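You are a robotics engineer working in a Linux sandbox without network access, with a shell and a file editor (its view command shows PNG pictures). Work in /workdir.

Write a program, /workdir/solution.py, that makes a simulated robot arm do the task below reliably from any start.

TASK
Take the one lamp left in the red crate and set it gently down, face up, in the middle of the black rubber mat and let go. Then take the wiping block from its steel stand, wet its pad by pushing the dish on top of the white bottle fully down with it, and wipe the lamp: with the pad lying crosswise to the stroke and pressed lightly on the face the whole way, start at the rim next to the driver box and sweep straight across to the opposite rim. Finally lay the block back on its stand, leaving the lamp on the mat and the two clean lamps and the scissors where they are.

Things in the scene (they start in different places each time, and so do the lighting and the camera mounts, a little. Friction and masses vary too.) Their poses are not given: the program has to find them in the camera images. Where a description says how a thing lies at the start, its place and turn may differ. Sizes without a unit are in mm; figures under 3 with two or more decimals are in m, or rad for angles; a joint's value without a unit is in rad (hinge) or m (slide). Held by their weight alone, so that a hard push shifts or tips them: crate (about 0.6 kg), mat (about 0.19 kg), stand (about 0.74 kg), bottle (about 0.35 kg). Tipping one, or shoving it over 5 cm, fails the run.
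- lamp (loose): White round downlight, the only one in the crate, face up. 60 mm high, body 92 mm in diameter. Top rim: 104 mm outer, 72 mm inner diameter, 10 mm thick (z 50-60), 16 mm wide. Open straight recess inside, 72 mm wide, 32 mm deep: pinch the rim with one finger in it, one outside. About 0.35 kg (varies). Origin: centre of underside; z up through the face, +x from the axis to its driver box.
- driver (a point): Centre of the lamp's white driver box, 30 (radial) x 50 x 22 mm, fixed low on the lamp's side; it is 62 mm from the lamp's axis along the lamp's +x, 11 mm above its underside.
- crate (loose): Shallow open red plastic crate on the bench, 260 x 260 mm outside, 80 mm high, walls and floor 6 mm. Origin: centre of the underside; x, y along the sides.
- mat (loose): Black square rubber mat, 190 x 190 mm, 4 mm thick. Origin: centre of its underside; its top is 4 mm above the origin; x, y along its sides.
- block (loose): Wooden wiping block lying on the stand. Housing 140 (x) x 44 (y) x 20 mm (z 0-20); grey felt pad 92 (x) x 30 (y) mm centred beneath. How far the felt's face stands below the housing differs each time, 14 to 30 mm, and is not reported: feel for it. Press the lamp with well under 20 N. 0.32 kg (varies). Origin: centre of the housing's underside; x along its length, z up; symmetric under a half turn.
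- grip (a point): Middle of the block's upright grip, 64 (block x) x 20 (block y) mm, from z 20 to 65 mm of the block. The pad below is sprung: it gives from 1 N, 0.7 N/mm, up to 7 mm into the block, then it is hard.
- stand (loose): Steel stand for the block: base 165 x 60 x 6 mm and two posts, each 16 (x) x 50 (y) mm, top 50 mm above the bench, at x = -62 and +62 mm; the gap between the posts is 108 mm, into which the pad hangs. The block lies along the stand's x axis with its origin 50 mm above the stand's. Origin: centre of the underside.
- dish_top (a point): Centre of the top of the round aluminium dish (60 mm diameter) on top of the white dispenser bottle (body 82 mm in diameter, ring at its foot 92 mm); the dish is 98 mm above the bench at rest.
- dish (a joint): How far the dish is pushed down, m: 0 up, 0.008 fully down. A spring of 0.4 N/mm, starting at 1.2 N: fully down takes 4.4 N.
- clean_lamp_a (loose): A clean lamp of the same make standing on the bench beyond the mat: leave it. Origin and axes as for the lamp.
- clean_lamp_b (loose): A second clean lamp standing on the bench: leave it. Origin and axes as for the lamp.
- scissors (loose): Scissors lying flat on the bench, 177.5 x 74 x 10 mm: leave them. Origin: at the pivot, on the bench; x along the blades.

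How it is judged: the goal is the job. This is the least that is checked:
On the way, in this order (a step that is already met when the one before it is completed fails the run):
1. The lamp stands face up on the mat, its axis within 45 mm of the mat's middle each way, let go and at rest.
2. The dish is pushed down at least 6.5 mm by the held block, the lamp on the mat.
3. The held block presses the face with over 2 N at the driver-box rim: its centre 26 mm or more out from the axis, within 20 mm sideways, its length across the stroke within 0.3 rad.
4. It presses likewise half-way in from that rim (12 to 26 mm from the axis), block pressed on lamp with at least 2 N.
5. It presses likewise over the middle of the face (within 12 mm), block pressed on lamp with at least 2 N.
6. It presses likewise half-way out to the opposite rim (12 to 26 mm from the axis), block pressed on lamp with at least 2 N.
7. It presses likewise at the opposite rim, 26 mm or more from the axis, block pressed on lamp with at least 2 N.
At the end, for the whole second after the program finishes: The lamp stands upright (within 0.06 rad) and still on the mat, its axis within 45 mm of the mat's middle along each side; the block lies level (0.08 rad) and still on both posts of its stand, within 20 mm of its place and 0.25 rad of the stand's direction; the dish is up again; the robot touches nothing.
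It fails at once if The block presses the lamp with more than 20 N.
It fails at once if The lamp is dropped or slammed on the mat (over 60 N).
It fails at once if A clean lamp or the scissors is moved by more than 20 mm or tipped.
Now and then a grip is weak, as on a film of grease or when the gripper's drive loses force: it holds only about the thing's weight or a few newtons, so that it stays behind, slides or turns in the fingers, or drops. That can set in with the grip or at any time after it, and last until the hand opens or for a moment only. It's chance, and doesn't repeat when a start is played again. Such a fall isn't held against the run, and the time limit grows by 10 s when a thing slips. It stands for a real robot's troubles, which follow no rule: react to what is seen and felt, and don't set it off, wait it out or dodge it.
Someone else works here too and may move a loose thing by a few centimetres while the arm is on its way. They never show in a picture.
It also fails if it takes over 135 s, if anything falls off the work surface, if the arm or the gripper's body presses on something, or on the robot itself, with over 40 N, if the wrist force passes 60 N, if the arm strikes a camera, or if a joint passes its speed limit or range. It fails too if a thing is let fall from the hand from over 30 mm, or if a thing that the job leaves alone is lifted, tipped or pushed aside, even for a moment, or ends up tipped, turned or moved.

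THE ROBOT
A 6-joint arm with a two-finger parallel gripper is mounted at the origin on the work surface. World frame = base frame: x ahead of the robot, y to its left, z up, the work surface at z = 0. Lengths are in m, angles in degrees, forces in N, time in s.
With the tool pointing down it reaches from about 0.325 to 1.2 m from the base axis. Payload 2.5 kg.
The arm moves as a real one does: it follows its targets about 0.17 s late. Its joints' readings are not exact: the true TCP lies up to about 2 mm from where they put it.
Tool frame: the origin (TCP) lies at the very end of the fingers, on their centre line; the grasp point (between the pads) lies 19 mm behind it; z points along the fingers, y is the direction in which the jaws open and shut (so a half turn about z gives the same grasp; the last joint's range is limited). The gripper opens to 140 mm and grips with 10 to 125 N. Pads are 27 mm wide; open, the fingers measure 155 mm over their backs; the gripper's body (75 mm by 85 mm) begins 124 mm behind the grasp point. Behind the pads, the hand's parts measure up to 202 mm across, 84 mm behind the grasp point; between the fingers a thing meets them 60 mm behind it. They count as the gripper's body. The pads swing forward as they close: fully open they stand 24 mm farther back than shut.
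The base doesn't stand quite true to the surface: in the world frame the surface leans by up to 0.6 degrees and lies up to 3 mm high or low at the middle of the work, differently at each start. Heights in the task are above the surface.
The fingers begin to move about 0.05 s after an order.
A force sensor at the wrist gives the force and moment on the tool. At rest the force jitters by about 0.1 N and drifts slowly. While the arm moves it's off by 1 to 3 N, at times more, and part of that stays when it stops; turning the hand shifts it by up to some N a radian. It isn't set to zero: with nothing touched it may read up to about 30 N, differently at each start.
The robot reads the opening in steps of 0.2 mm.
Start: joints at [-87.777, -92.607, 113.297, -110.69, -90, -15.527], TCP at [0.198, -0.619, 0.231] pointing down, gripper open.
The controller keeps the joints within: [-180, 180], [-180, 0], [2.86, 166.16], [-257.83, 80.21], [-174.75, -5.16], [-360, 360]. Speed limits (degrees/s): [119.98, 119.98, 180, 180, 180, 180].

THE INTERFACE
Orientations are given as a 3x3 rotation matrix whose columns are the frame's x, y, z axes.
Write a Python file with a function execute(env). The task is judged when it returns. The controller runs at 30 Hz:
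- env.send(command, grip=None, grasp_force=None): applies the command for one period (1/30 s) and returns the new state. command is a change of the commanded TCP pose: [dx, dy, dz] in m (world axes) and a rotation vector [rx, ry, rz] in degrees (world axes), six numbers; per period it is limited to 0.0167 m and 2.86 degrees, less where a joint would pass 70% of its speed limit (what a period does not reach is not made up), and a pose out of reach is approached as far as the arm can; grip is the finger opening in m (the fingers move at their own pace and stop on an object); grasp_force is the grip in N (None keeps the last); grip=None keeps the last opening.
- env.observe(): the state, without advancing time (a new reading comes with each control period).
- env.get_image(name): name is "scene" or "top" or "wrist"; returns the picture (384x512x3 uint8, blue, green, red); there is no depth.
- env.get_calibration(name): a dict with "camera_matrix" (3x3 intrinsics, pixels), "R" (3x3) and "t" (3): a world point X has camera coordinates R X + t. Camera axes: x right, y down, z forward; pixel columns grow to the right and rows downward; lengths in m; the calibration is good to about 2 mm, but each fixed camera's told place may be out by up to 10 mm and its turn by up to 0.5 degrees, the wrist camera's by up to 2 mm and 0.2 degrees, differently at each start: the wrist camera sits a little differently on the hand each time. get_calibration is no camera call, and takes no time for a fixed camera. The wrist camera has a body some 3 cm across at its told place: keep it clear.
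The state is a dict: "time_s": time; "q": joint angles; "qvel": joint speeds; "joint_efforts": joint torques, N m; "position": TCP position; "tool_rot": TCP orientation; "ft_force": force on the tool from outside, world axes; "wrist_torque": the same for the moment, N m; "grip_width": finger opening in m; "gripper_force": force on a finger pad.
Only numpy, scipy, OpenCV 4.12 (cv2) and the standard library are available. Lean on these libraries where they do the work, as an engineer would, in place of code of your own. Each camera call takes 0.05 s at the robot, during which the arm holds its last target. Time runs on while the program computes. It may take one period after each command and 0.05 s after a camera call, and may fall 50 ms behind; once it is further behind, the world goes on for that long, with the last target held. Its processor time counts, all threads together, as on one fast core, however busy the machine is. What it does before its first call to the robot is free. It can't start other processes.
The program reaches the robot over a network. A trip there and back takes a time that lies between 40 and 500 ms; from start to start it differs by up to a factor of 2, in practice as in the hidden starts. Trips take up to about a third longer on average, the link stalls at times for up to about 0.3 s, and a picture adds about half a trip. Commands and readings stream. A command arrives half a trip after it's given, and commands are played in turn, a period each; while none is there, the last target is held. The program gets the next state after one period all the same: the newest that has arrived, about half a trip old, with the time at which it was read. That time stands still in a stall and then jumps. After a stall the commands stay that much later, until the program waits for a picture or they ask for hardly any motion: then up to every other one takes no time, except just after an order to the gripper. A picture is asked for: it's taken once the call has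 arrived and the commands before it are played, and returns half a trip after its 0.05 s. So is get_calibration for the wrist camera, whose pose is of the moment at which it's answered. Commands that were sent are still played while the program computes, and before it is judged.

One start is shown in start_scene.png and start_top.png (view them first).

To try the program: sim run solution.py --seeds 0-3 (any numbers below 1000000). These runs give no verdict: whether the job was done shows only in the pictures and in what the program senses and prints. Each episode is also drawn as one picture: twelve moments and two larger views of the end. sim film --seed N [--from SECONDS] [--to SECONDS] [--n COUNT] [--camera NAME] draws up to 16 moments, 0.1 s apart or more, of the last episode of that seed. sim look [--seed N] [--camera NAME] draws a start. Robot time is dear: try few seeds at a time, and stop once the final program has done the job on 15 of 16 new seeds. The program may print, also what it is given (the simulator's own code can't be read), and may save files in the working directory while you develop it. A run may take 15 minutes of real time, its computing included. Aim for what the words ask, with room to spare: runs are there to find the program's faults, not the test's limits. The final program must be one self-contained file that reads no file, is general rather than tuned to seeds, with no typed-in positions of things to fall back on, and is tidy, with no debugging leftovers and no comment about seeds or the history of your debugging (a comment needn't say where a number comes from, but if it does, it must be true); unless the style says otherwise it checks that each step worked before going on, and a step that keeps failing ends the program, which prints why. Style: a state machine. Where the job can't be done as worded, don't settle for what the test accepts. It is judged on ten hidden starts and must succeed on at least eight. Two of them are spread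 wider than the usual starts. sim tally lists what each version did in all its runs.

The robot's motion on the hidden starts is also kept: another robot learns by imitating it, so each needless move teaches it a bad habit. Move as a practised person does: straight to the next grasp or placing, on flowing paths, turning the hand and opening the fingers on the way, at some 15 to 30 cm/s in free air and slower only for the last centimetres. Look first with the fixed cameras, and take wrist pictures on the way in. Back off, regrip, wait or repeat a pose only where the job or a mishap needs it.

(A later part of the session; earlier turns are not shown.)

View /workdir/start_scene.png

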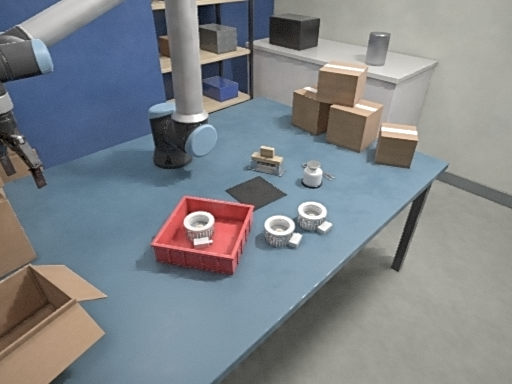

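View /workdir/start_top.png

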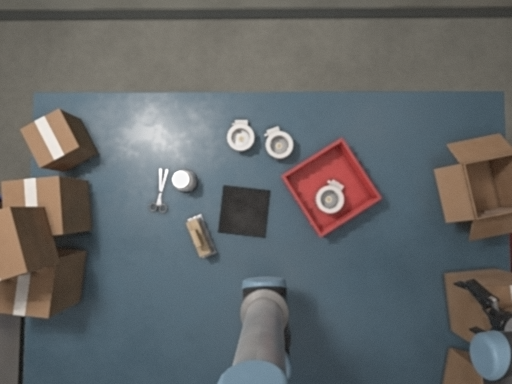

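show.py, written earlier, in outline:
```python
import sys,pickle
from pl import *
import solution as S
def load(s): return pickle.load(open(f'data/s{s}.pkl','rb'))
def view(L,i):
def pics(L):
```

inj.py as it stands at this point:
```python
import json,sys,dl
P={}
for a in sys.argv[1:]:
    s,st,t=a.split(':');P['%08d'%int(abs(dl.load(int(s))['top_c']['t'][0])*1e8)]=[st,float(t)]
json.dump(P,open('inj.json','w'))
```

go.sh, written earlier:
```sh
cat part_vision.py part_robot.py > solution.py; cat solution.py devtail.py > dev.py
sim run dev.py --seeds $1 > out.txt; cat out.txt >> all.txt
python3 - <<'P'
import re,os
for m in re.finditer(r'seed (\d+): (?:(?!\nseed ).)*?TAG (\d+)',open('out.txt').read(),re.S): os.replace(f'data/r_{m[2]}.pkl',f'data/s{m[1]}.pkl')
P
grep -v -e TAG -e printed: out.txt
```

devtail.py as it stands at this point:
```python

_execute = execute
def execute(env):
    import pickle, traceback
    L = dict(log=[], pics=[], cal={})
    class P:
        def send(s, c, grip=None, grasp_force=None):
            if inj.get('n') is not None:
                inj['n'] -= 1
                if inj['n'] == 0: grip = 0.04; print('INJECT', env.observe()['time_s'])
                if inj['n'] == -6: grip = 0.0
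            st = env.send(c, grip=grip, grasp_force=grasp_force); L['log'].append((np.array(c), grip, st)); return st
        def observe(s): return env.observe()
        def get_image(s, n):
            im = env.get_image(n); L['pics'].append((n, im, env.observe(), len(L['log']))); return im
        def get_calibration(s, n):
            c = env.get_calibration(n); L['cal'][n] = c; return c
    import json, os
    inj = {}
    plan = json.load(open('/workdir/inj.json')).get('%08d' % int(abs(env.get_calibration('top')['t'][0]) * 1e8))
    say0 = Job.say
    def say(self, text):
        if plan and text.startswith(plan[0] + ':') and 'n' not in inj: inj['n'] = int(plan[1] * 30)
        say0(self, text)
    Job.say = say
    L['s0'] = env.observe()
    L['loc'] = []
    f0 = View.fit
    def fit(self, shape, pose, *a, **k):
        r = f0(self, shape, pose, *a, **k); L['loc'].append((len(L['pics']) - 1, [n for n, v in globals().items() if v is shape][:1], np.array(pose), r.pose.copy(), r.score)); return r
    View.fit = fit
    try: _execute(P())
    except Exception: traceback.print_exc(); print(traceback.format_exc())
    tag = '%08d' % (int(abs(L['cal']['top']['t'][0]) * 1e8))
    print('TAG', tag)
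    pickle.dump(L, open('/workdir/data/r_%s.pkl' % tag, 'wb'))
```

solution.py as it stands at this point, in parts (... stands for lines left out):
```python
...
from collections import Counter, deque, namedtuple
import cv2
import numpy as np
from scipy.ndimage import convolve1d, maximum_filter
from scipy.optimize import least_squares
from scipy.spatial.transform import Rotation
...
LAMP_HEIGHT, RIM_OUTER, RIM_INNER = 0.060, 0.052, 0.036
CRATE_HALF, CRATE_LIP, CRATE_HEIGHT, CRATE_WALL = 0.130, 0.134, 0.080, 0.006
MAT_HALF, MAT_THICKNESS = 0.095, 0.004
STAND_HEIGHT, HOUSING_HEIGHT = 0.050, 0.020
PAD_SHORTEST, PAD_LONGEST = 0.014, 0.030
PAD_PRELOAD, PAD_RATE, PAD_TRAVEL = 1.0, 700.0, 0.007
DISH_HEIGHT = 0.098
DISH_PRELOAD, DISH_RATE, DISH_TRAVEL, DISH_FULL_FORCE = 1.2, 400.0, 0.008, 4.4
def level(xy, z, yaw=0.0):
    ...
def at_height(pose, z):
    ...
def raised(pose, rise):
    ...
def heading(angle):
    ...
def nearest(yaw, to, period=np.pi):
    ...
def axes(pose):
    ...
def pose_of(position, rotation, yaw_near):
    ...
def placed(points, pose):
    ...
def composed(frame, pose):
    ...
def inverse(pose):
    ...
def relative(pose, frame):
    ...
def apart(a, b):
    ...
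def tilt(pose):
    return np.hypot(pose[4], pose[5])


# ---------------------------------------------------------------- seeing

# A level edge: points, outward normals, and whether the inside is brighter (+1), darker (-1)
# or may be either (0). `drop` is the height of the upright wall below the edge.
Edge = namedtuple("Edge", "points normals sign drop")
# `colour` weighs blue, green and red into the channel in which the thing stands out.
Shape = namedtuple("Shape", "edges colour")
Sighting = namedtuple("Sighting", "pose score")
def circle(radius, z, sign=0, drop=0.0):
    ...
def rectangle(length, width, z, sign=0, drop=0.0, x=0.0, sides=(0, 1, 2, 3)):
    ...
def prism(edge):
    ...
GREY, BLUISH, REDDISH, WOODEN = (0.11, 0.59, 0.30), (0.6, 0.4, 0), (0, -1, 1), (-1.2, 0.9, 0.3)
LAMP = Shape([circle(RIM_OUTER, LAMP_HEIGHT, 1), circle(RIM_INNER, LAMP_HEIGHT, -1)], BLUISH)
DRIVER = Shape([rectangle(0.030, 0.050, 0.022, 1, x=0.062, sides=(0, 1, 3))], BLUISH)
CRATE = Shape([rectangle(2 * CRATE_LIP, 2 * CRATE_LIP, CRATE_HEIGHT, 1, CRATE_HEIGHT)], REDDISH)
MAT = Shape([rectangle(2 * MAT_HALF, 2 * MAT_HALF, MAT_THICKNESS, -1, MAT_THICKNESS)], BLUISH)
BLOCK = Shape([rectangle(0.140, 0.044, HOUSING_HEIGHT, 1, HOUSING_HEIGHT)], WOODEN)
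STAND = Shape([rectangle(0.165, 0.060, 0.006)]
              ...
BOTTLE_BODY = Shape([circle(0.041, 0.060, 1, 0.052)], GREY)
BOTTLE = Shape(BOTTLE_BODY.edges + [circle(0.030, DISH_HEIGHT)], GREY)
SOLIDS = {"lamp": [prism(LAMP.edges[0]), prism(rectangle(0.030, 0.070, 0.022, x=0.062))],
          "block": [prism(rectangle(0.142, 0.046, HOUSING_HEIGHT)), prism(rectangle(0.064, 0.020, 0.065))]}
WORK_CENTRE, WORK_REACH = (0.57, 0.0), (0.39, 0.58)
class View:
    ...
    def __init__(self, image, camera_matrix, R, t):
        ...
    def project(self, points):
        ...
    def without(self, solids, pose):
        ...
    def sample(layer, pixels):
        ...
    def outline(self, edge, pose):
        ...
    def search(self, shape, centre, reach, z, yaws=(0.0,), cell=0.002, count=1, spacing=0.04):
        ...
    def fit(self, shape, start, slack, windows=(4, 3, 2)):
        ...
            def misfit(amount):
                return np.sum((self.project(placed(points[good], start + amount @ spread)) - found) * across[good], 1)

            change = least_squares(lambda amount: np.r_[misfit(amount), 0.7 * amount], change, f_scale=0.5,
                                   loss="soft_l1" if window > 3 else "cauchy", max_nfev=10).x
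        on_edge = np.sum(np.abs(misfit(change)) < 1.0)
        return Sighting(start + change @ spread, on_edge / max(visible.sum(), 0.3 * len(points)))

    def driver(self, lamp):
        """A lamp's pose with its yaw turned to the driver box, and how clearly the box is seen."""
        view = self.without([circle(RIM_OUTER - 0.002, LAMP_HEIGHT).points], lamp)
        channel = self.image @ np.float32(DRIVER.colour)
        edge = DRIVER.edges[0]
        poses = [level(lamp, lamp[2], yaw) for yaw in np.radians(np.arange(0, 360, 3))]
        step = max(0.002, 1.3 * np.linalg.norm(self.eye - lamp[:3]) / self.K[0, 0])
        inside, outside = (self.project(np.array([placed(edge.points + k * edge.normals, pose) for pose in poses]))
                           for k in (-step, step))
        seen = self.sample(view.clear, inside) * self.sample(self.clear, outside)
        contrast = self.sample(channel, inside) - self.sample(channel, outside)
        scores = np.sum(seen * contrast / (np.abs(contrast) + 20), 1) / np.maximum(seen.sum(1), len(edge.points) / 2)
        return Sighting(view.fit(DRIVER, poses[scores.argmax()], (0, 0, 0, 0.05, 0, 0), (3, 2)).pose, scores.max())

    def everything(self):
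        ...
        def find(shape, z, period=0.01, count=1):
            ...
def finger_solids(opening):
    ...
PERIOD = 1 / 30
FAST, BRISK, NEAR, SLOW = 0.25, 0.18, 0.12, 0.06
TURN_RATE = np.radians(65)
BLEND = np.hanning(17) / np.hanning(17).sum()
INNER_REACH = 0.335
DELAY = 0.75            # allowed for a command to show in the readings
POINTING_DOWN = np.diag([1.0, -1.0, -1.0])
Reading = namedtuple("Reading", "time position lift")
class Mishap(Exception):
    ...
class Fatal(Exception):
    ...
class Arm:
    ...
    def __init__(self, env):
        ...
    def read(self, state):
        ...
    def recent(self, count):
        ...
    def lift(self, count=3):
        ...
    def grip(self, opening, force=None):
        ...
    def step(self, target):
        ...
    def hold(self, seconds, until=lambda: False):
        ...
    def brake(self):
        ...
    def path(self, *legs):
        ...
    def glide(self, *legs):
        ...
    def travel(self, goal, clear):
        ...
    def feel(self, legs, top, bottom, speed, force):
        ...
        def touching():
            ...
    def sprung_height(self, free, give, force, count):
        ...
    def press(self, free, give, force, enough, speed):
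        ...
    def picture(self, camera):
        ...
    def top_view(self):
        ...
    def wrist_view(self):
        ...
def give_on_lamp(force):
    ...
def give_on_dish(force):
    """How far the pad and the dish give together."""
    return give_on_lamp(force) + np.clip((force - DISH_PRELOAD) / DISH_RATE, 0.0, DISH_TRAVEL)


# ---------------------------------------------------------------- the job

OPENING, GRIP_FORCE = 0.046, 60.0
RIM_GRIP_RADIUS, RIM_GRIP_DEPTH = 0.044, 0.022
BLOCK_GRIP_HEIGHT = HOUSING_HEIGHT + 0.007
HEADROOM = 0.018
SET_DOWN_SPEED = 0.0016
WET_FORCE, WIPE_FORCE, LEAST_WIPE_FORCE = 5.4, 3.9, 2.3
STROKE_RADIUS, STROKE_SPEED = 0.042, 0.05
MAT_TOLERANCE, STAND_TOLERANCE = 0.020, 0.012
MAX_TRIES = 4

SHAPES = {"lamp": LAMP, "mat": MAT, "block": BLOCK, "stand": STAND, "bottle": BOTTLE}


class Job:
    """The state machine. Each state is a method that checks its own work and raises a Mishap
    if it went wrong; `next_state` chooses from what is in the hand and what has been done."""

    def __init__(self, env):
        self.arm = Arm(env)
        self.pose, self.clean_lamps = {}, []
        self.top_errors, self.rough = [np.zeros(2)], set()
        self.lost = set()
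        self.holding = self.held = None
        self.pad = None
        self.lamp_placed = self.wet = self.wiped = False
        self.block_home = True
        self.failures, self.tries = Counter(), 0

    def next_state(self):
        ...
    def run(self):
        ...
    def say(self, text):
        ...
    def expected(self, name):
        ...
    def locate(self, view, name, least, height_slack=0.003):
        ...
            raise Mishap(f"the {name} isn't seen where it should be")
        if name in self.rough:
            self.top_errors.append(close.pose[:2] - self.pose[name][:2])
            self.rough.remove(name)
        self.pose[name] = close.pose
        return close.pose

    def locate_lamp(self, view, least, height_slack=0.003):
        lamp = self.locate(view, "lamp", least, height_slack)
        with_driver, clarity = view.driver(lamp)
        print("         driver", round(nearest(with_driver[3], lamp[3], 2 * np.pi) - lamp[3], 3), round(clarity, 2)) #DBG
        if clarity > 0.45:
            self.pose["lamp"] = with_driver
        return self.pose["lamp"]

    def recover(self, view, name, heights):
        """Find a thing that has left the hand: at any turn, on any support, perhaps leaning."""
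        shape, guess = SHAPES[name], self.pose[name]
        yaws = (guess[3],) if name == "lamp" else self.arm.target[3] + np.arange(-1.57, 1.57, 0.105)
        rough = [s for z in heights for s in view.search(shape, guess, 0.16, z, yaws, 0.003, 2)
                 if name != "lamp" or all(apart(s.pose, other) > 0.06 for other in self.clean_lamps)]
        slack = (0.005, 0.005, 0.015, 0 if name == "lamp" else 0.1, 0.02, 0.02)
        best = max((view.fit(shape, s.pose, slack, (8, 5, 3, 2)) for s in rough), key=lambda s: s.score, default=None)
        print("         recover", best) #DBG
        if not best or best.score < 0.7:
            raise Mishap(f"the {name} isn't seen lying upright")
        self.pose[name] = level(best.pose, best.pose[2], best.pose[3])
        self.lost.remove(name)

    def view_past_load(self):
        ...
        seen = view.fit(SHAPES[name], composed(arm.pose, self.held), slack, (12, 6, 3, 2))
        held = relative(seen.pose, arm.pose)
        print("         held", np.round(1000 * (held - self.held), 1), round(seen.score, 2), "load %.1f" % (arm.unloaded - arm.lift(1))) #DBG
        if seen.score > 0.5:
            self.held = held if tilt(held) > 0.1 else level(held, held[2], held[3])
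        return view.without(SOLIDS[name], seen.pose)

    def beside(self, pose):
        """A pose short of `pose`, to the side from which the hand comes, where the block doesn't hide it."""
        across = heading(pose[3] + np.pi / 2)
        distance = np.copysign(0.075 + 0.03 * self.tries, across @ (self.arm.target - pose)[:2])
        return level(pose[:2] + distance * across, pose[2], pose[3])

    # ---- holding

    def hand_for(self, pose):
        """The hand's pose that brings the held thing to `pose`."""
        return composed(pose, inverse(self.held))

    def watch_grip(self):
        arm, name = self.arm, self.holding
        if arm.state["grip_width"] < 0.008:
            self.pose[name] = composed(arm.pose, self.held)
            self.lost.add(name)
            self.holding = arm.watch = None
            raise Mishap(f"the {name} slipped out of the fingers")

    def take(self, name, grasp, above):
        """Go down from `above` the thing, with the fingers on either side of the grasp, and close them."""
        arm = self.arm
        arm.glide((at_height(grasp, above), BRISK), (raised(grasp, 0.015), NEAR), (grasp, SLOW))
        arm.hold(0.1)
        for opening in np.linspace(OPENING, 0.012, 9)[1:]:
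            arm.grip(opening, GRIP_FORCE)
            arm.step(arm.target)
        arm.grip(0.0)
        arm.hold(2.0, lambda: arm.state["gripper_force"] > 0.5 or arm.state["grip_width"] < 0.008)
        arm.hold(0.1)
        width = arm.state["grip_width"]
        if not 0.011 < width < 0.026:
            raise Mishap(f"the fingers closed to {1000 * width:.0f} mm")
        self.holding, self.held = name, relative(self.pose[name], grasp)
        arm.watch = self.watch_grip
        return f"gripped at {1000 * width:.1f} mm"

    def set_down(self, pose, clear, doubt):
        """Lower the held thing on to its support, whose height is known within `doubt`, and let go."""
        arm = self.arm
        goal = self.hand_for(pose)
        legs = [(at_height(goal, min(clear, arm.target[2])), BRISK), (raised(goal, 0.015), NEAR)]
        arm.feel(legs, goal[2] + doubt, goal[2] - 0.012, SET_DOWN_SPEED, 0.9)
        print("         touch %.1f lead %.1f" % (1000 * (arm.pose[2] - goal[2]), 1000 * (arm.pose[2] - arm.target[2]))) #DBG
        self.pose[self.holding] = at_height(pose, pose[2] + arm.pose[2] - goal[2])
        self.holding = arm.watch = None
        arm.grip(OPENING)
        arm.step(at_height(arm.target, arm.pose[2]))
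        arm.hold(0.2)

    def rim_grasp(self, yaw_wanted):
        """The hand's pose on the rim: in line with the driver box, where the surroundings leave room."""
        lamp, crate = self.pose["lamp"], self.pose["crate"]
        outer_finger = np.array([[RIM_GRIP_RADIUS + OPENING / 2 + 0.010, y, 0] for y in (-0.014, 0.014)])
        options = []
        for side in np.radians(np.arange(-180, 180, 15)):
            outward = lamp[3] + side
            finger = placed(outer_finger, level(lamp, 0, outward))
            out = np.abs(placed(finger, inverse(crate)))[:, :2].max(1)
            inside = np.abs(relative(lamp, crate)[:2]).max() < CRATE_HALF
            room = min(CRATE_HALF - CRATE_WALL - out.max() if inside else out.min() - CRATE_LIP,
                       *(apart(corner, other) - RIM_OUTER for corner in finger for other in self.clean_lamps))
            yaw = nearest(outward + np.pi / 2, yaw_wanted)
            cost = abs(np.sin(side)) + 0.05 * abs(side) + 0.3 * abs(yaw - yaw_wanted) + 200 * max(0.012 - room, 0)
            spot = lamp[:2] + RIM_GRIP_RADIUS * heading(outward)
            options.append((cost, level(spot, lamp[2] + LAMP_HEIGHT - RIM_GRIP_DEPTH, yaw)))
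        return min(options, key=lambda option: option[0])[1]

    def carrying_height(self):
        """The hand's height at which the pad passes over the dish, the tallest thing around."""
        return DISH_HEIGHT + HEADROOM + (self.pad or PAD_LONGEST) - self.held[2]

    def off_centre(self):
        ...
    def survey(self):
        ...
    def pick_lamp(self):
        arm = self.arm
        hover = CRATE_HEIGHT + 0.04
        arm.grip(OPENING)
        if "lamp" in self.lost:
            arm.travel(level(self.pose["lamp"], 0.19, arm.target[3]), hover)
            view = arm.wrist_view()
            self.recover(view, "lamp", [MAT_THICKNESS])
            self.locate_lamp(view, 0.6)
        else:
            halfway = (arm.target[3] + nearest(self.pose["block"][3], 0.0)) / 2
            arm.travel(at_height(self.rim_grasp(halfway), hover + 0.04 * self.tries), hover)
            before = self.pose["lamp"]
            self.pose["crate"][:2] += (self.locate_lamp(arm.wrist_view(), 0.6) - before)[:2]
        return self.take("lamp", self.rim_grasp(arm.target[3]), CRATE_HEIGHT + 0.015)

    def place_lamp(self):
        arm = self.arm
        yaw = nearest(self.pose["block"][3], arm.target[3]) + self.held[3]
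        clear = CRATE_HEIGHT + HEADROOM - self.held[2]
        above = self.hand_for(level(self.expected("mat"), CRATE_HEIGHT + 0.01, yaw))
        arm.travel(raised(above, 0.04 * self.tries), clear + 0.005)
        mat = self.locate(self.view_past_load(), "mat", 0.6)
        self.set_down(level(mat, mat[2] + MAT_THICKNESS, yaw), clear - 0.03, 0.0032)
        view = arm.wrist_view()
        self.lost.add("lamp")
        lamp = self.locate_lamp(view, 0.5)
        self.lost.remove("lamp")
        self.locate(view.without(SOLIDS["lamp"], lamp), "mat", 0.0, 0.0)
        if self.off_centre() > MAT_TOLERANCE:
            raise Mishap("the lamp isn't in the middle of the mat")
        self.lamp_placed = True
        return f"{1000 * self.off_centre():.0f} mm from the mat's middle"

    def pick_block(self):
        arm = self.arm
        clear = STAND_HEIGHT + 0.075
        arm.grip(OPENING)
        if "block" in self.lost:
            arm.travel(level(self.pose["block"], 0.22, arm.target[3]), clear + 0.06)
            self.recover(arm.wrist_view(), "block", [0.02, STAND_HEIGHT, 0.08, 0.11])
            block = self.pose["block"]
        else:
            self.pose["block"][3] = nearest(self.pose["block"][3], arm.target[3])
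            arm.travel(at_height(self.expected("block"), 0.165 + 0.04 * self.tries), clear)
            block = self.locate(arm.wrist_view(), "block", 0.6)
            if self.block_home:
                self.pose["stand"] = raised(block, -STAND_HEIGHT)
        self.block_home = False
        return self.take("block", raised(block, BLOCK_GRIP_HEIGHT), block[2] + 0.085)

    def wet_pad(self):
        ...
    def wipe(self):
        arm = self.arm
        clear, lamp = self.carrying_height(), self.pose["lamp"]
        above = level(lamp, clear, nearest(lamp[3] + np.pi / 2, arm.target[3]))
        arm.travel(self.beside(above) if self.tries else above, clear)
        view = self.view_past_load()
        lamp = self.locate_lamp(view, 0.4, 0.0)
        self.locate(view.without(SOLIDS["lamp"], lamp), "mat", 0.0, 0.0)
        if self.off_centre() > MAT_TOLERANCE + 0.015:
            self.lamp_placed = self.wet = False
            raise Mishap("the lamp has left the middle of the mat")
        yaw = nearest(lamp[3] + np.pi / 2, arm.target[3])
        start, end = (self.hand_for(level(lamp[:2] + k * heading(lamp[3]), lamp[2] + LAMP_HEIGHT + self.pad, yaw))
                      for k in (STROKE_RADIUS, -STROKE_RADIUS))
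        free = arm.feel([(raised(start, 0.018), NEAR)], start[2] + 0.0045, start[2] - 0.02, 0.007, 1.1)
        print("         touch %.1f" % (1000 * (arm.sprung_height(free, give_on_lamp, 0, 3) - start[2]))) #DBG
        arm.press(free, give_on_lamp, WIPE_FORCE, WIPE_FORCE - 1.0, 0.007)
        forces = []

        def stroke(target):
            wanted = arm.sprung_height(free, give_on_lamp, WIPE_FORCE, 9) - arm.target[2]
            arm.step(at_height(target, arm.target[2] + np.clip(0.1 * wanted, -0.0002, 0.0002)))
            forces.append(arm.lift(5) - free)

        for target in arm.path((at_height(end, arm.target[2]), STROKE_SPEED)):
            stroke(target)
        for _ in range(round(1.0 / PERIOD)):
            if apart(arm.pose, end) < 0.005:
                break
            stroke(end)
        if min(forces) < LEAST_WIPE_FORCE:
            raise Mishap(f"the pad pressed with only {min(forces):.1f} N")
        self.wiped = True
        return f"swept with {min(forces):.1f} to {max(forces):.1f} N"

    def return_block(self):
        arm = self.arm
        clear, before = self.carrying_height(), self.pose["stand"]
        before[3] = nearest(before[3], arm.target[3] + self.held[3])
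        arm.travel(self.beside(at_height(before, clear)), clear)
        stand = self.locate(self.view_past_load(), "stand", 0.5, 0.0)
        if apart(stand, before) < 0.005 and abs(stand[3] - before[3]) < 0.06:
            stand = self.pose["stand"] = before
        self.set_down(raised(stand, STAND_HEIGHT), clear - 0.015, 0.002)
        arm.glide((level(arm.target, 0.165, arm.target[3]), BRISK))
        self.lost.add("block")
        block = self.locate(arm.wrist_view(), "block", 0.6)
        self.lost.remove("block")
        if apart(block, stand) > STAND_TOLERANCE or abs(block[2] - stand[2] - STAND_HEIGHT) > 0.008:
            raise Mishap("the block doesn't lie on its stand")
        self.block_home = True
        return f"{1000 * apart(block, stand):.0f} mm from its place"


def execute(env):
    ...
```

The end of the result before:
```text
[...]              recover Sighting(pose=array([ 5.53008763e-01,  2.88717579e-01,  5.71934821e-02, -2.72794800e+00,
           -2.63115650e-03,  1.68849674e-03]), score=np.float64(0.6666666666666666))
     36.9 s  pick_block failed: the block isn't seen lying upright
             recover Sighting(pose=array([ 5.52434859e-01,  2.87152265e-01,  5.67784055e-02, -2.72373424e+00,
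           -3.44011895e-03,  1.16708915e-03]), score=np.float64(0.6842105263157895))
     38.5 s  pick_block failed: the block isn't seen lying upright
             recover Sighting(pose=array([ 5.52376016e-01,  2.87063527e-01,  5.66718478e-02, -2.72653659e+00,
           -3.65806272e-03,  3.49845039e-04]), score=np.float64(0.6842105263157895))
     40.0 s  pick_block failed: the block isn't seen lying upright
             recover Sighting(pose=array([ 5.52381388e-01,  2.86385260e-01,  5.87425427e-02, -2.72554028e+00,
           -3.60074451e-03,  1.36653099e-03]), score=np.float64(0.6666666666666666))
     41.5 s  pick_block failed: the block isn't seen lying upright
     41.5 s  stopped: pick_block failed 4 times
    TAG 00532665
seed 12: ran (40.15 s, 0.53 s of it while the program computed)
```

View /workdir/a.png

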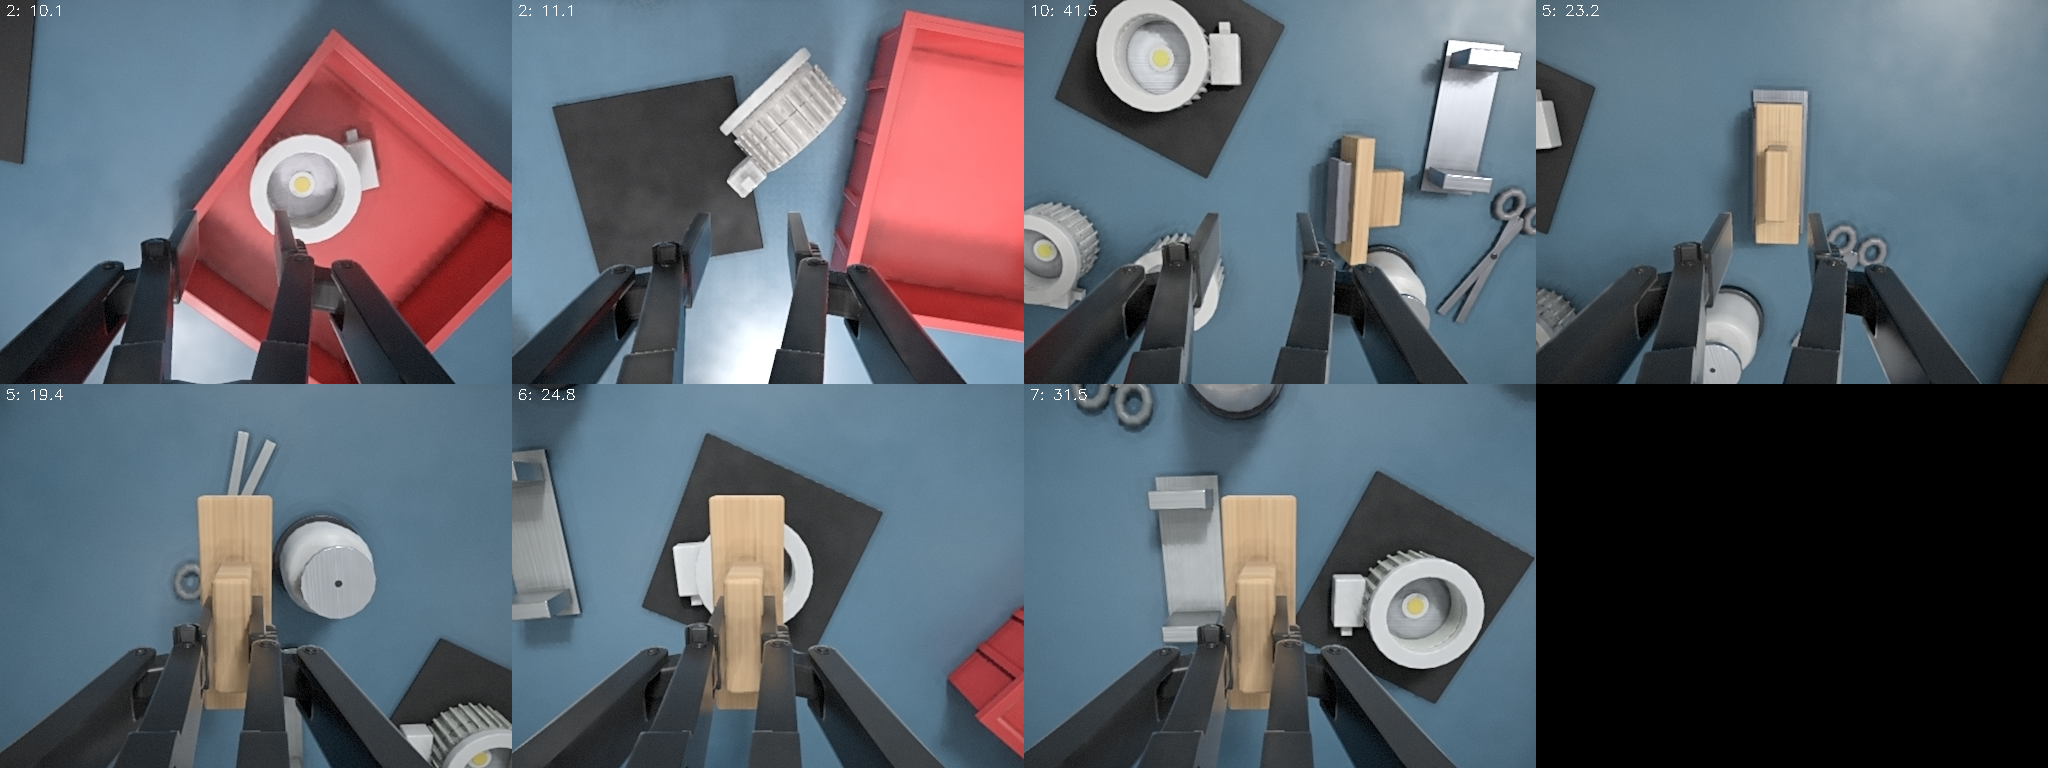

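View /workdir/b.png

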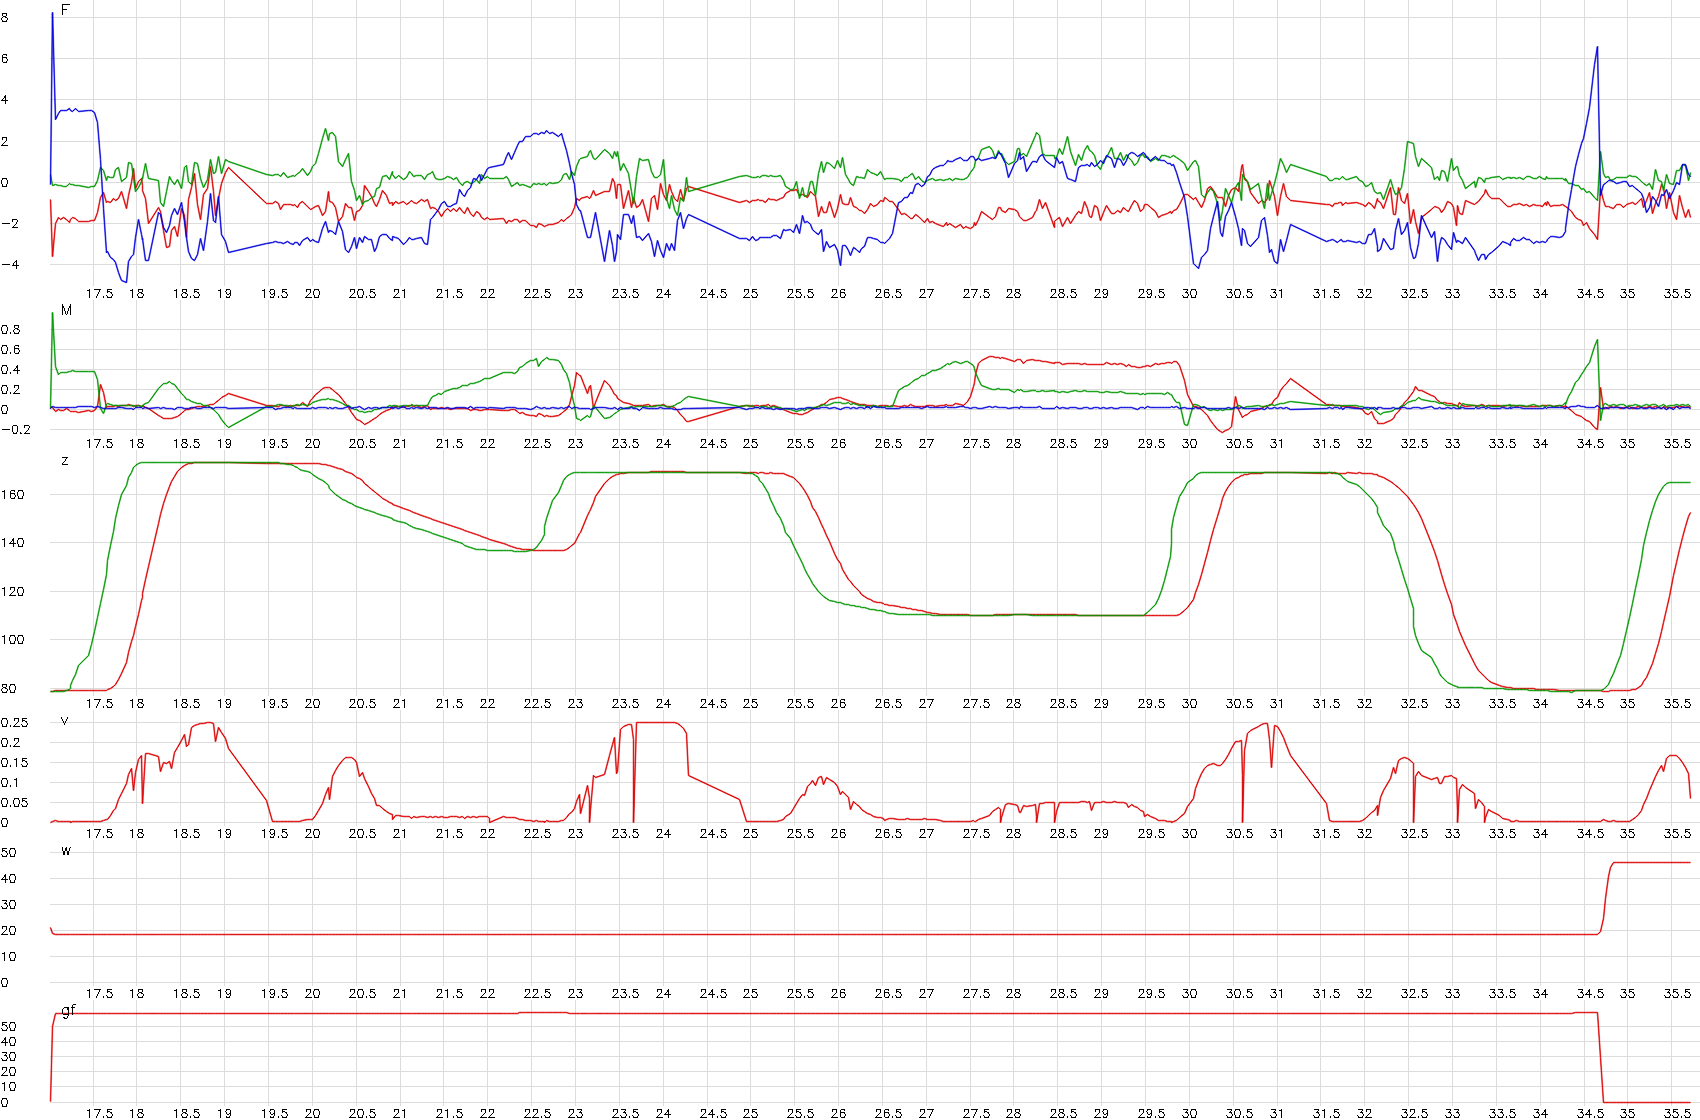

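```bash
cd /workdir; python3 - <<'E'
from show import *
import solution as S
for sign in (-1,0):
  sh=S.Shape([S.LAMP.edges[0],S.circle(S.RIM_INNER,S.LAMP_HEIGHT,sign)],S.BLUISH);R=[]
  for s in (8,9,11,12,13,14,15,16,17,18,19):
    L=load(s);row=[]
    for i,sl in((1,(.005,.005,.003,0,0,0)),(2,(.005,.005,.005,0,.05,.05)),(3,(.005,.005,.003,0,0,0))):
        st=L['pics'][i][2];hp=S.pose_of(st['position'],st['tool_rot']@S.POINTING_DOWN,0)
        V=view(L,i).without(S.finger_solids(st['grip_width']),hp)
        p0,p=[(a,b) for j,n,a,b,sc in L['loc'] if j==i and n==['LAMP']][0]
        r=V.fit(sh,p0,sl,(12,6,3,2) if i==2 else (4,3,2));row+=[r.score,1000*(r.pose[2]-p[2])]
    R.append(row)
  print(sign);print(np.round(np.array(R).T,2))
E
python3 - <<'E'
s=open('/workdir/solution.py').read()
def rep(a,b):
    global s
    assert s.count(a)==1,(s.count(a),a); s=s.replace(a,b)
a=s.index("    def recover(self");b=s.index("    def beside(self")
s=s[:a]+'''    def recover(self, name, heights, clear):
        """Look for a thing that has left the hand: at any turn, on any support, perhaps leaning."""
        arm, shape, guess = self.arm, SHAPES[name], self.pose[name]
        arm.travel(level(guess, 0.20 + 0.06 * self.tries, arm.target[3]), clear)
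        view = arm.wrist_view()
        yaws = (guess[3],) if name == "lamp" else arm.target[3] + np.arange(-1.57, 1.57, 0.105)
        rough = [s for z in heights for s in view.search(shape, guess, 0.15 + 0.05 * self.tries, z, yaws, 0.003, 3)
                 if name != "lamp" or all(apart(s.pose, other) > 0.06 for other in self.clean_lamps)]
        starts = [composed(s.pose, lean) for s in sorted(rough, key=lambda s: -s.score)[:2] for lean in LEANS]
        seen = view.best_fit(shape, starts, (0.005, 0.005, 0.02, 0 if name == "lamp" else 0.1, 0.1, 0.03), 0.97)
        print("         recover", np.round(seen.pose, 3), seen.score) #DBG
        if seen.score < SURE[name] + 0.05:
            raise Mishap(f"the {name} isn't seen lying upright")
        self.pose[name] = upright_if_near(seen.pose)
        self.lost.remove(name)
        return view

    def view_past_load(self):
        """A wrist view without the held thing, after checking how that sits in the fingers."""
        arm, name = self.arm, self.holding
        view = arm.wrist_view()
        starts = [composed(arm.pose, composed(raised(lean, -slide), self.held)) for slide in (0, 0.015) for lean in LEANS]
        slack = (0.005, 0.005, 0.005, 0 if name == "lamp" else 0.02, 0.05, 0.05)
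        seen = view.best_fit(SHAPES[name], starts, slack, SURE[name] + 0.1)
        held = relative(seen.pose, arm.pose)
        print("         held", np.round(1000 * (held - self.held), 1), round(seen.score, 2), "load %.1f" % (arm.unloaded - arm.lift(1))) #DBG
        self.held_unsure = seen.score < SURE[name]
        if not self.held_unsure:
            self.held = upright_if_near(held)
        elif arm.unloaded - arm.lift(1) < 1.0:
            self.lose()
        return view.without(SOLIDS[name], seen.pose)

'''+s[b:]
rep('''    def driver(self, lamp):''','''    def best_fit(self, shape, starts, slack, enough):
        """The best fit from several doubtful starts, or the first that scores `enough`."""
        best = Sighting(None, -1.0)
        for start in starts:
            best = max(best, self.fit(shape, start, slack, (12, 6, 3, 2)), key=lambda s: s.score)
            if best.score >= enough:
                break
        return best

    def driver(self, lamp):''')
rep('''    return np.hypot(pose[4], pose[5])
''','''    return np.hypot(pose[4], pose[5])


def upright_if_near(pose):
    """A measured pose without its tilt, if that is too small to trust."""
    return pose if tilt(pose) > 0.1 else level(pose, pose[2], pose[3])


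def along_axis(pose, distance):
    return composed(pose, level((0, 0), distance))
''')
rep('''"bottle": BOTTLE}
''','''"bottle": BOTTLE}
SURE = {"lamp": 0.55, "block": 0.85}    # the fit scores from which a pose in six figures is trusted
LEANS = [np.array([0, 0, 0, 0, pitch, 0]) for pitch in (0.0, 0.3, -0.3, 0.6, -0.6)]
''')
rep("        self.holding = self.held = None\n","        self.holding, self.held, self.held_unsure = None, None, False\n")
a=s.index("    def watch_grip");b=s.index("        arm.hold(0.1)\n        for opening")
s=s[:a]+'''    def lose(self):
        name = self.holding
        self.pose[name] = composed(self.arm.pose, self.held)
        self.lost.add(name)
        self.holding = self.arm.watch = None
        raise Mishap(f"the {name} slipped out of the fingers")

    def watch_grip(self):
        if self.arm.state["grip_width"] < 0.008:
            self.lose()

    def take(self, name, grasp, run_up):
        """Go straight in over the last `run_up`, the fingers on either side of the grasp, and close them."""
        arm = self.arm
        arm.glide((along_axis(grasp, run_up), BRISK), (along_axis(grasp, 0.015), NEAR), (grasp, SLOW))
'''+s[b:]
rep('''    def set_down(self, pose, clear, doubt):
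        """Lower the held thing on to its support, whose height is known within `doubt`, and let go."""
        arm = self.arm
        goal = self.hand_for(pose)
        legs = [(at_height(goal, min(clear, arm.target[2])), BRISK), (raised(goal, 0.015), NEAR)]
        arm.feel(legs, goal[2] + doubt, goal[2] - 0.012, SET_DOWN_SPEED, 0.9)
''','''    def set_down(self, pose, run_up, doubt):
        """Lower the held thing on to its support, whose height is known within `doubt`, and let go.

        The grip is eased first, so that an early contact slides the thing rather than jamming it.
        """
        arm = self.arm
        goal = self.hand_for(pose)
        doubt += 0.025 if self.held_unsure else 0.02 * tilt(self.held)
        legs = [(raised(goal, run_up), BRISK), (raised(goal, doubt + 0.012), NEAR)]
        arm.grip(0.0, EASED_FORCE[self.holding])
        arm.feel(legs, goal[2] + doubt, goal[2] - doubt - 0.01, SET_DOWN_SPEED, 0.9)
''')
rep("OPENING, GRIP_FORCE = 0.046, 60.0\n",'OPENING, GRIP_FORCE = 0.046, 60.0\nEASED_FORCE = {"lamp": 35.0, "block": 22.0}\n')
rep("clear - 0.03, 0.0032)","0.065, 0.0032)");rep("clear - 0.015, 0.002)","0.075, 0.002)")
rep('''            spot = lamp[:2] + RIM_GRIP_RADIUS * heading(outward)
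            options.append((cost, level(spot, lamp[2] + LAMP_HEIGHT - RIM_GRIP_DEPTH, yaw)))
''','''            on_rim = level(RIM_GRIP_RADIUS * heading(side), LAMP_HEIGHT - RIM_GRIP_DEPTH, yaw - lamp[3])
            options.append((cost, composed(lamp, on_rim)))
''')
rep("(self.pad or PAD_LONGEST) - self.held[2]","(self.pad or PAD_LONGEST) - self.held[2] + 0.07 * tilt(self.held)")
rep('''            arm.travel(level(self.pose["lamp"], 0.19, arm.target[3]), hover)
            view = arm.wrist_view()
            self.recover(view, "lamp", [MAT_THICKNESS])
            self.locate_lamp(view, 0.6)
''','''            self.find_driver(self.recover("lamp", [MAT_THICKNESS], hover))
''')
rep('''            before = self.pose["lamp"]
            self.pose["crate"][:2] += (self.locate_lamp(arm.wrist_view(), 0.6) - before)[:2]
''','''            view, before = arm.wrist_view(), self.pose["lamp"]
            shift = self.locate(view, "lamp", 0.6) - before
            if not self.failures:
                self.pose["crate"][:2] += shift[:2]     # the crate is too big for this view; it goes with its lamp
            self.find_driver(view)
''')
a=s.index("    def locate_lamp");b=s.index("    def recover(self")
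s=s[:a]+'''    def find_driver(self, view):
        """Turn the lamp's pose to its driver box, if that is seen clearly."""
        lamp = self.pose["lamp"]
        with_driver, clarity = view.driver(lamp)
        print("         driver", round(nearest(with_driver[3], lamp[3], 2 * np.pi) - lamp[3], 3), round(clarity, 2)) #DBG
        if clarity > 0.5:
            self.pose["lamp"] = with_driver
        return self.pose["lamp"]

'''+s[b:]
rep("poses = [level(lamp, lamp[2], yaw) for yaw in np.radians(np.arange(0, 360, 3))]","poses = [composed(lamp, level((0, 0), 0, yaw)) for yaw in np.radians(np.arange(-180, 180, 3))]")
rep('self.rim_grasp(arm.target[3]), CRATE_HEIGHT + 0.015)','self.rim_grasp(arm.target[3]), 0.055)')
rep("lamp = self.locate_lamp(view, 0.5)",'lamp = self.locate(view, "lamp", 0.45)')
rep('''        lamp = self.locate_lamp(view, 0.4, 0.0)
''','''        self.locate(view, "lamp", 0.4, 0.0)
        lamp = self.find_driver(view)
''')
rep('''            arm.travel(level(self.pose["block"], 0.22, arm.target[3]), clear + 0.06)
            self.recover(arm.wrist_view(), "block", [0.02, STAND_HEIGHT, 0.08, 0.11])
            block = self.pose["block"]
''','''            self.recover("block", [0.02, STAND_HEIGHT, 0.08, 0.11], clear + 0.06)
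            block = self.pose["block"]
''')
rep('raised(block, BLOCK_GRIP_HEIGHT), block[2] + 0.085)','along_axis(block, BLOCK_GRIP_HEIGHT), 0.058)')
rep('''        above = level(lamp, clear, nearest(lamp[3] + np.pi / 2, arm.target[3]))
        arm.travel(self.beside(above) if self.tries else above, clear)
''','''        aside = 0.06 if self.tries else 0.0     # after a failure, look from where more of the lamp shows
        arm.travel(level(lamp[:2] - aside * heading(lamp[3]), clear, nearest(lamp[3] + np.pi / 2, arm.target[3])), clear)
''')
open('/workdir/solution.py','w').write(s)
s=open('/workdir/devtail.py').read()
rep("len(L['log']))); return im","len(L['log']))); return im")
rep("    except Exception: traceback.print_exc(); print(traceback.format_exc())","    except BaseException: print(traceback.format_exc()[-600:])")
open('/workdir/devtail.py','w').write(s)
E
python3 inj.py 7:pick_block:1.0 8:pick_block:0.9 9:wet_pad:5.3 ; bash go.sh 7-9 >/dev/null; grep -v -e TAG -e printed: -e survey: out.txt
```

```text
-1
[[ 0.86  0.91  0.91  0.96  0.93  0.97  0.94  0.93  0.95  0.94  0.98]
 [-0.    0.   -0.   -0.    0.   -0.   -0.    0.   -0.   -0.    0.  ]
 [ 0.76  0.82  0.78  0.88  0.9   0.96  0.95  0.94  0.61  0.85  0.83]
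 [-0.    0.    0.   -0.   -0.   -0.    0.   -0.   -0.   -0.22  0.07]
 [ 0.76  0.75  0.81  0.77  0.76  0.9   0.79  0.83  0.67  0.75  0.72]
 [-0.   -0.    0.   -0.    0.    0.   -0.    0.   -0.   -0.    0.  ]]
0
[[ 0.86  0.91  0.91  0.96  0.93  0.97  0.94  0.93  0.95  0.94  0.98]
 [-0.06  0.   -0.   -0.    0.   -0.   -0.    0.06 -0.   -0.    0.  ]
 [ 0.72  0.82  0.72  0.88  0.92  0.93  0.95  0.94  0.72  0.84  0.83]
 [ 0.07  0.    2.84 -0.    0.02  0.03  0.   -0.   -0.09 -0.78  0.07]
 [ 0.76  0.77  0.8   0.78  0.75  0.9   0.82  0.85  0.77  0.74  0.7 ]
 [ 0.02  0.07  0.08  0.23  0.09  0.    0.12 -0.05 -0.02 -0.    0.08]]
seed 7: stopped at 25.91 s: the force at the wrist passed 60 N (25.91 s, 0.47 s of it while the program computed)
  peaks (forces smoothed over 0.04 s; joint_speed as a share of its limit): {'wrist_N': 64.14, 'joint_speed': 0.29}
             lamp [-0.3  3.8 -6.   0. ] -0.0 ['0.75 0.91']
             driver 0.022 0.83
      5.7 s  pick_lamp: gripped at 14.9 mm
             held [ -1.9   2.3   0.5   0.  -34.5  27.5] 0.88 load 4.5
             mat [-0.   5.4 -1.7  6.7] -1.7 ['0.85 1.00']
             touch 1.6 lead 0.4
             lamp [ 0.7 -1.  -0.8  0. ] 3.0 ['0.87 0.85']
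             mat [-0.  -2.2  0.  -7.5] -1.7 ['0.85 1.00', '0.63 0.77', '0.63 0.73']
     12.3 s  place_lamp: 1 mm from the mat's middle
             block [ 0.7  0.2  1.4 -4.5] 51.4 ['0.80 0.99', '0.53 0.56']
     16.6 s  pick_block: gripped at 18.3 mm
    INJECT 17.6083
     18.3 s  wet_pad failed: the block slipped out of the fingers
             recover [ 0.358  0.338  0.02   0.45  -0.27  -0.085] 0.9736842105263158
     22.4 s  pick_block failed: the fingers closed to 42 mm
             block [ 30.1  11.5  -8.4 -77.8] 11.3 ['0.69 0.61', '0.53 0.49', '0.44 0.36']
    ), (grasp, SLOW))
        ~~~~~~~~~^^^^^^^^^^^^^^^^^^^^^^^^^^^^^^^^^^^^^^^^^^^^^^^^^^^^^^^^^^^^^^^^^^^^^^^^^^^^^^^^^^^^^
      File "/workdir/dev.py", line 390, in glide
        self.step(target)
        ~~~~~~~~~^^^^^^^^
      File "/workdir/dev.py", line 356, in step
        state = self.env.send(np.r_[target[:3] - self.target[:3], turn], **self.orders)
      File "/workdir/dev.py", line 830, in send
        st = env.send(c, grip=grip, grasp_force=grasp_force); L['log'].append((np.array(c), grip, st)); return st
    Over: ended
    
seed 8: ran (48.02 s, 0.83 s of it while the program computed)
  peaks (forces smoothed over 0.04 s; joint_speed as a share of its limit): {'wrist_N': 12.21, 'joint_speed': 0.36}; upsets: ['mat was moved 16 mm at 8.4 s']
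             lamp [ 1.4  5.4 -3.   0. ] 3.0 ['0.74 0.87']
             driver 0.015 0.82
      6.5 s  pick_lamp: gripped at 14.2 mm
             held [ -4.6   1.9  -1.4   0.  -38.1  31.1] 0.77 load 4.2
             mat [ 7.5 20.  -2.8 -2.4] -2.8 ['0.84 1.00']
             touch -0.8 lead 0.5
             lamp [ 2.3 -0.8  0.8  0. ] 1.2 ['0.82 0.76']
             mat [-0.4 -3.3  0.   8.5] -2.8 ['0.85 0.98', '0.55 0.68', '0.54 0.59']
     14.3 s  place_lamp: 3 mm from the mat's middle
             block [-6.1 -0.1 -2.7 17.8] 47.3 ['0.79 1.00', '0.51 0.57']
     18.9 s  pick_block: gripped at 18.5 mm
    INJECT 19.75
     20.7 s  wet_pad failed: the block slipped out of the fingers
             recover [ 0.402  0.28   0.035  0.108 -0.624  0.005] 0.9305555555555556
     26.0 s  pick_block: gripped at 18.5 mm
             held [ 7.6 -0.8  0.8 -1.7 67.5 -4.5] 1.0 load 2.6
             bottle [-0.8 -1.   0.   0. ] -2.7 ['0.74 0.54']
     32.9 s  wet_pad: dish pushed with 5.0 N; the pad stands 17 mm proud
             held [-0.1 -0.2  0.1  4.4 67.3 -7.2] 1.0 load 2.7
             lamp [-0.3 -0.3  0.   0. ] 1.2 ['0.48 0.72', '0.36 0.22', '0.30 0.24']
             driver 0.004 0.84
             mat [-0.3 -0.   0.  -1.2] -2.8 ['0.86 1.00', '0.71 0.75', '0.69 0.73']
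             touch 1.6
     40.0 s  wipe: swept with 3.2 to 4.3 N
             held [-0.1  0.2 -0.4 -1.7 77.8 -2.3] 1.0 load 2.7
             stand [ 3.3  0.1  0.  29.8] -2.7 ['0.39 0.76', '0.32 0.53', '0.31 0.49']
             touch 2.9 lead 2.0
             block [ 1.7  1.4 -1.1 -7.5] 49.1 ['0.79 1.00', '0.53 0.64']
     46.5 s  return_block: 2 mm from its place
     46.5 s  done
seed 9: ran (44.48 s, 0.57 s of it while the program computed)
  peaks (forces smoothed over 0.04 s; joint_speed as a share of its limit): {'wrist_N': 8.07, 'joint_speed': 0.26}; upsets: ['mat was moved 22 mm at 9.3 s']
             lamp [-9.7 -4.3 -2.8  0. ] 3.2 ['0.83 0.91']
             driver 0.021 0.81
      6.9 s  pick_lamp: gripped at 14.4 mm
             held [ -5.7  -3.   -1.9  -0.  -30.7 -72.2] 0.83 load 2.9
             mat [-29.9 -15.1  -2.7  14.6] -2.7 ['0.79 1.00']
             touch -0.9 lead 0.9
             lamp [4.6 0.7 1.1 0. ] 1.5 ['0.78 0.74']
             mat [  0.4  -1.7   0.  -11.8] -2.7 ['0.81 0.93', '0.54 0.50', '0.49 0.58']
     15.4 s  place_lamp: 4 mm from the mat's middle
             block [-1.6 -1.1 -5.9  1.8] 44.1 ['0.76 1.00', '0.49 0.55']
     20.6 s  pick_block: gripped at 18.5 mm
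             held [-0.8 -1.5  0.3  2.5 12.5  4.9] 1.0 load 3.1
             bottle [-1.9 -2.8  0.   0. ] -4.3 ['0.62 0.63']
     26.7 s  wet_pad: dish pushed with 5.0 N; the pad stands 30 mm proud
             held [-0.1 -0.1 -0.4  1.2 21.5  1.2] 1.0 load 3.0
             lamp [ 1.5 -0.6  0.   0. ] 1.5 ['0.43 0.61']
             driver 0.04 0.8
             mat [ 1.3 -0.6  0.   2.2] -2.7 ['0.80 1.00', '0.61 0.69', '0.61 0.69']
             touch -1.8
    INJECT 32.7833
     35.0 s  wipe: swept with 2.5 to 4.7 N
             held [ 0.   0.2  1.2 -0.2 24.6  3.4] 1.0 load 3.1
             stand [  2.   -2.1   0.  -24. ] -5.9 ['0.45 0.78', '0.38 0.60', '0.33 0.43']
             touch -0.0 lead 0.7
             block [ 0.8  0.4  1.6 -4.3] 45.6 ['0.76 1.00', '0.49 0.55']
     42.9 s  return_block: 1 mm from its place
     42.9 s  done
seed 7 drawn, picture: /workdir/pics/film_50_7.png
seed 8 drawn, picture: /workdir/pics/film_50_8.png
seed 9 drawn, picture: /workdir/pics/film_50_9.png
3 run
```

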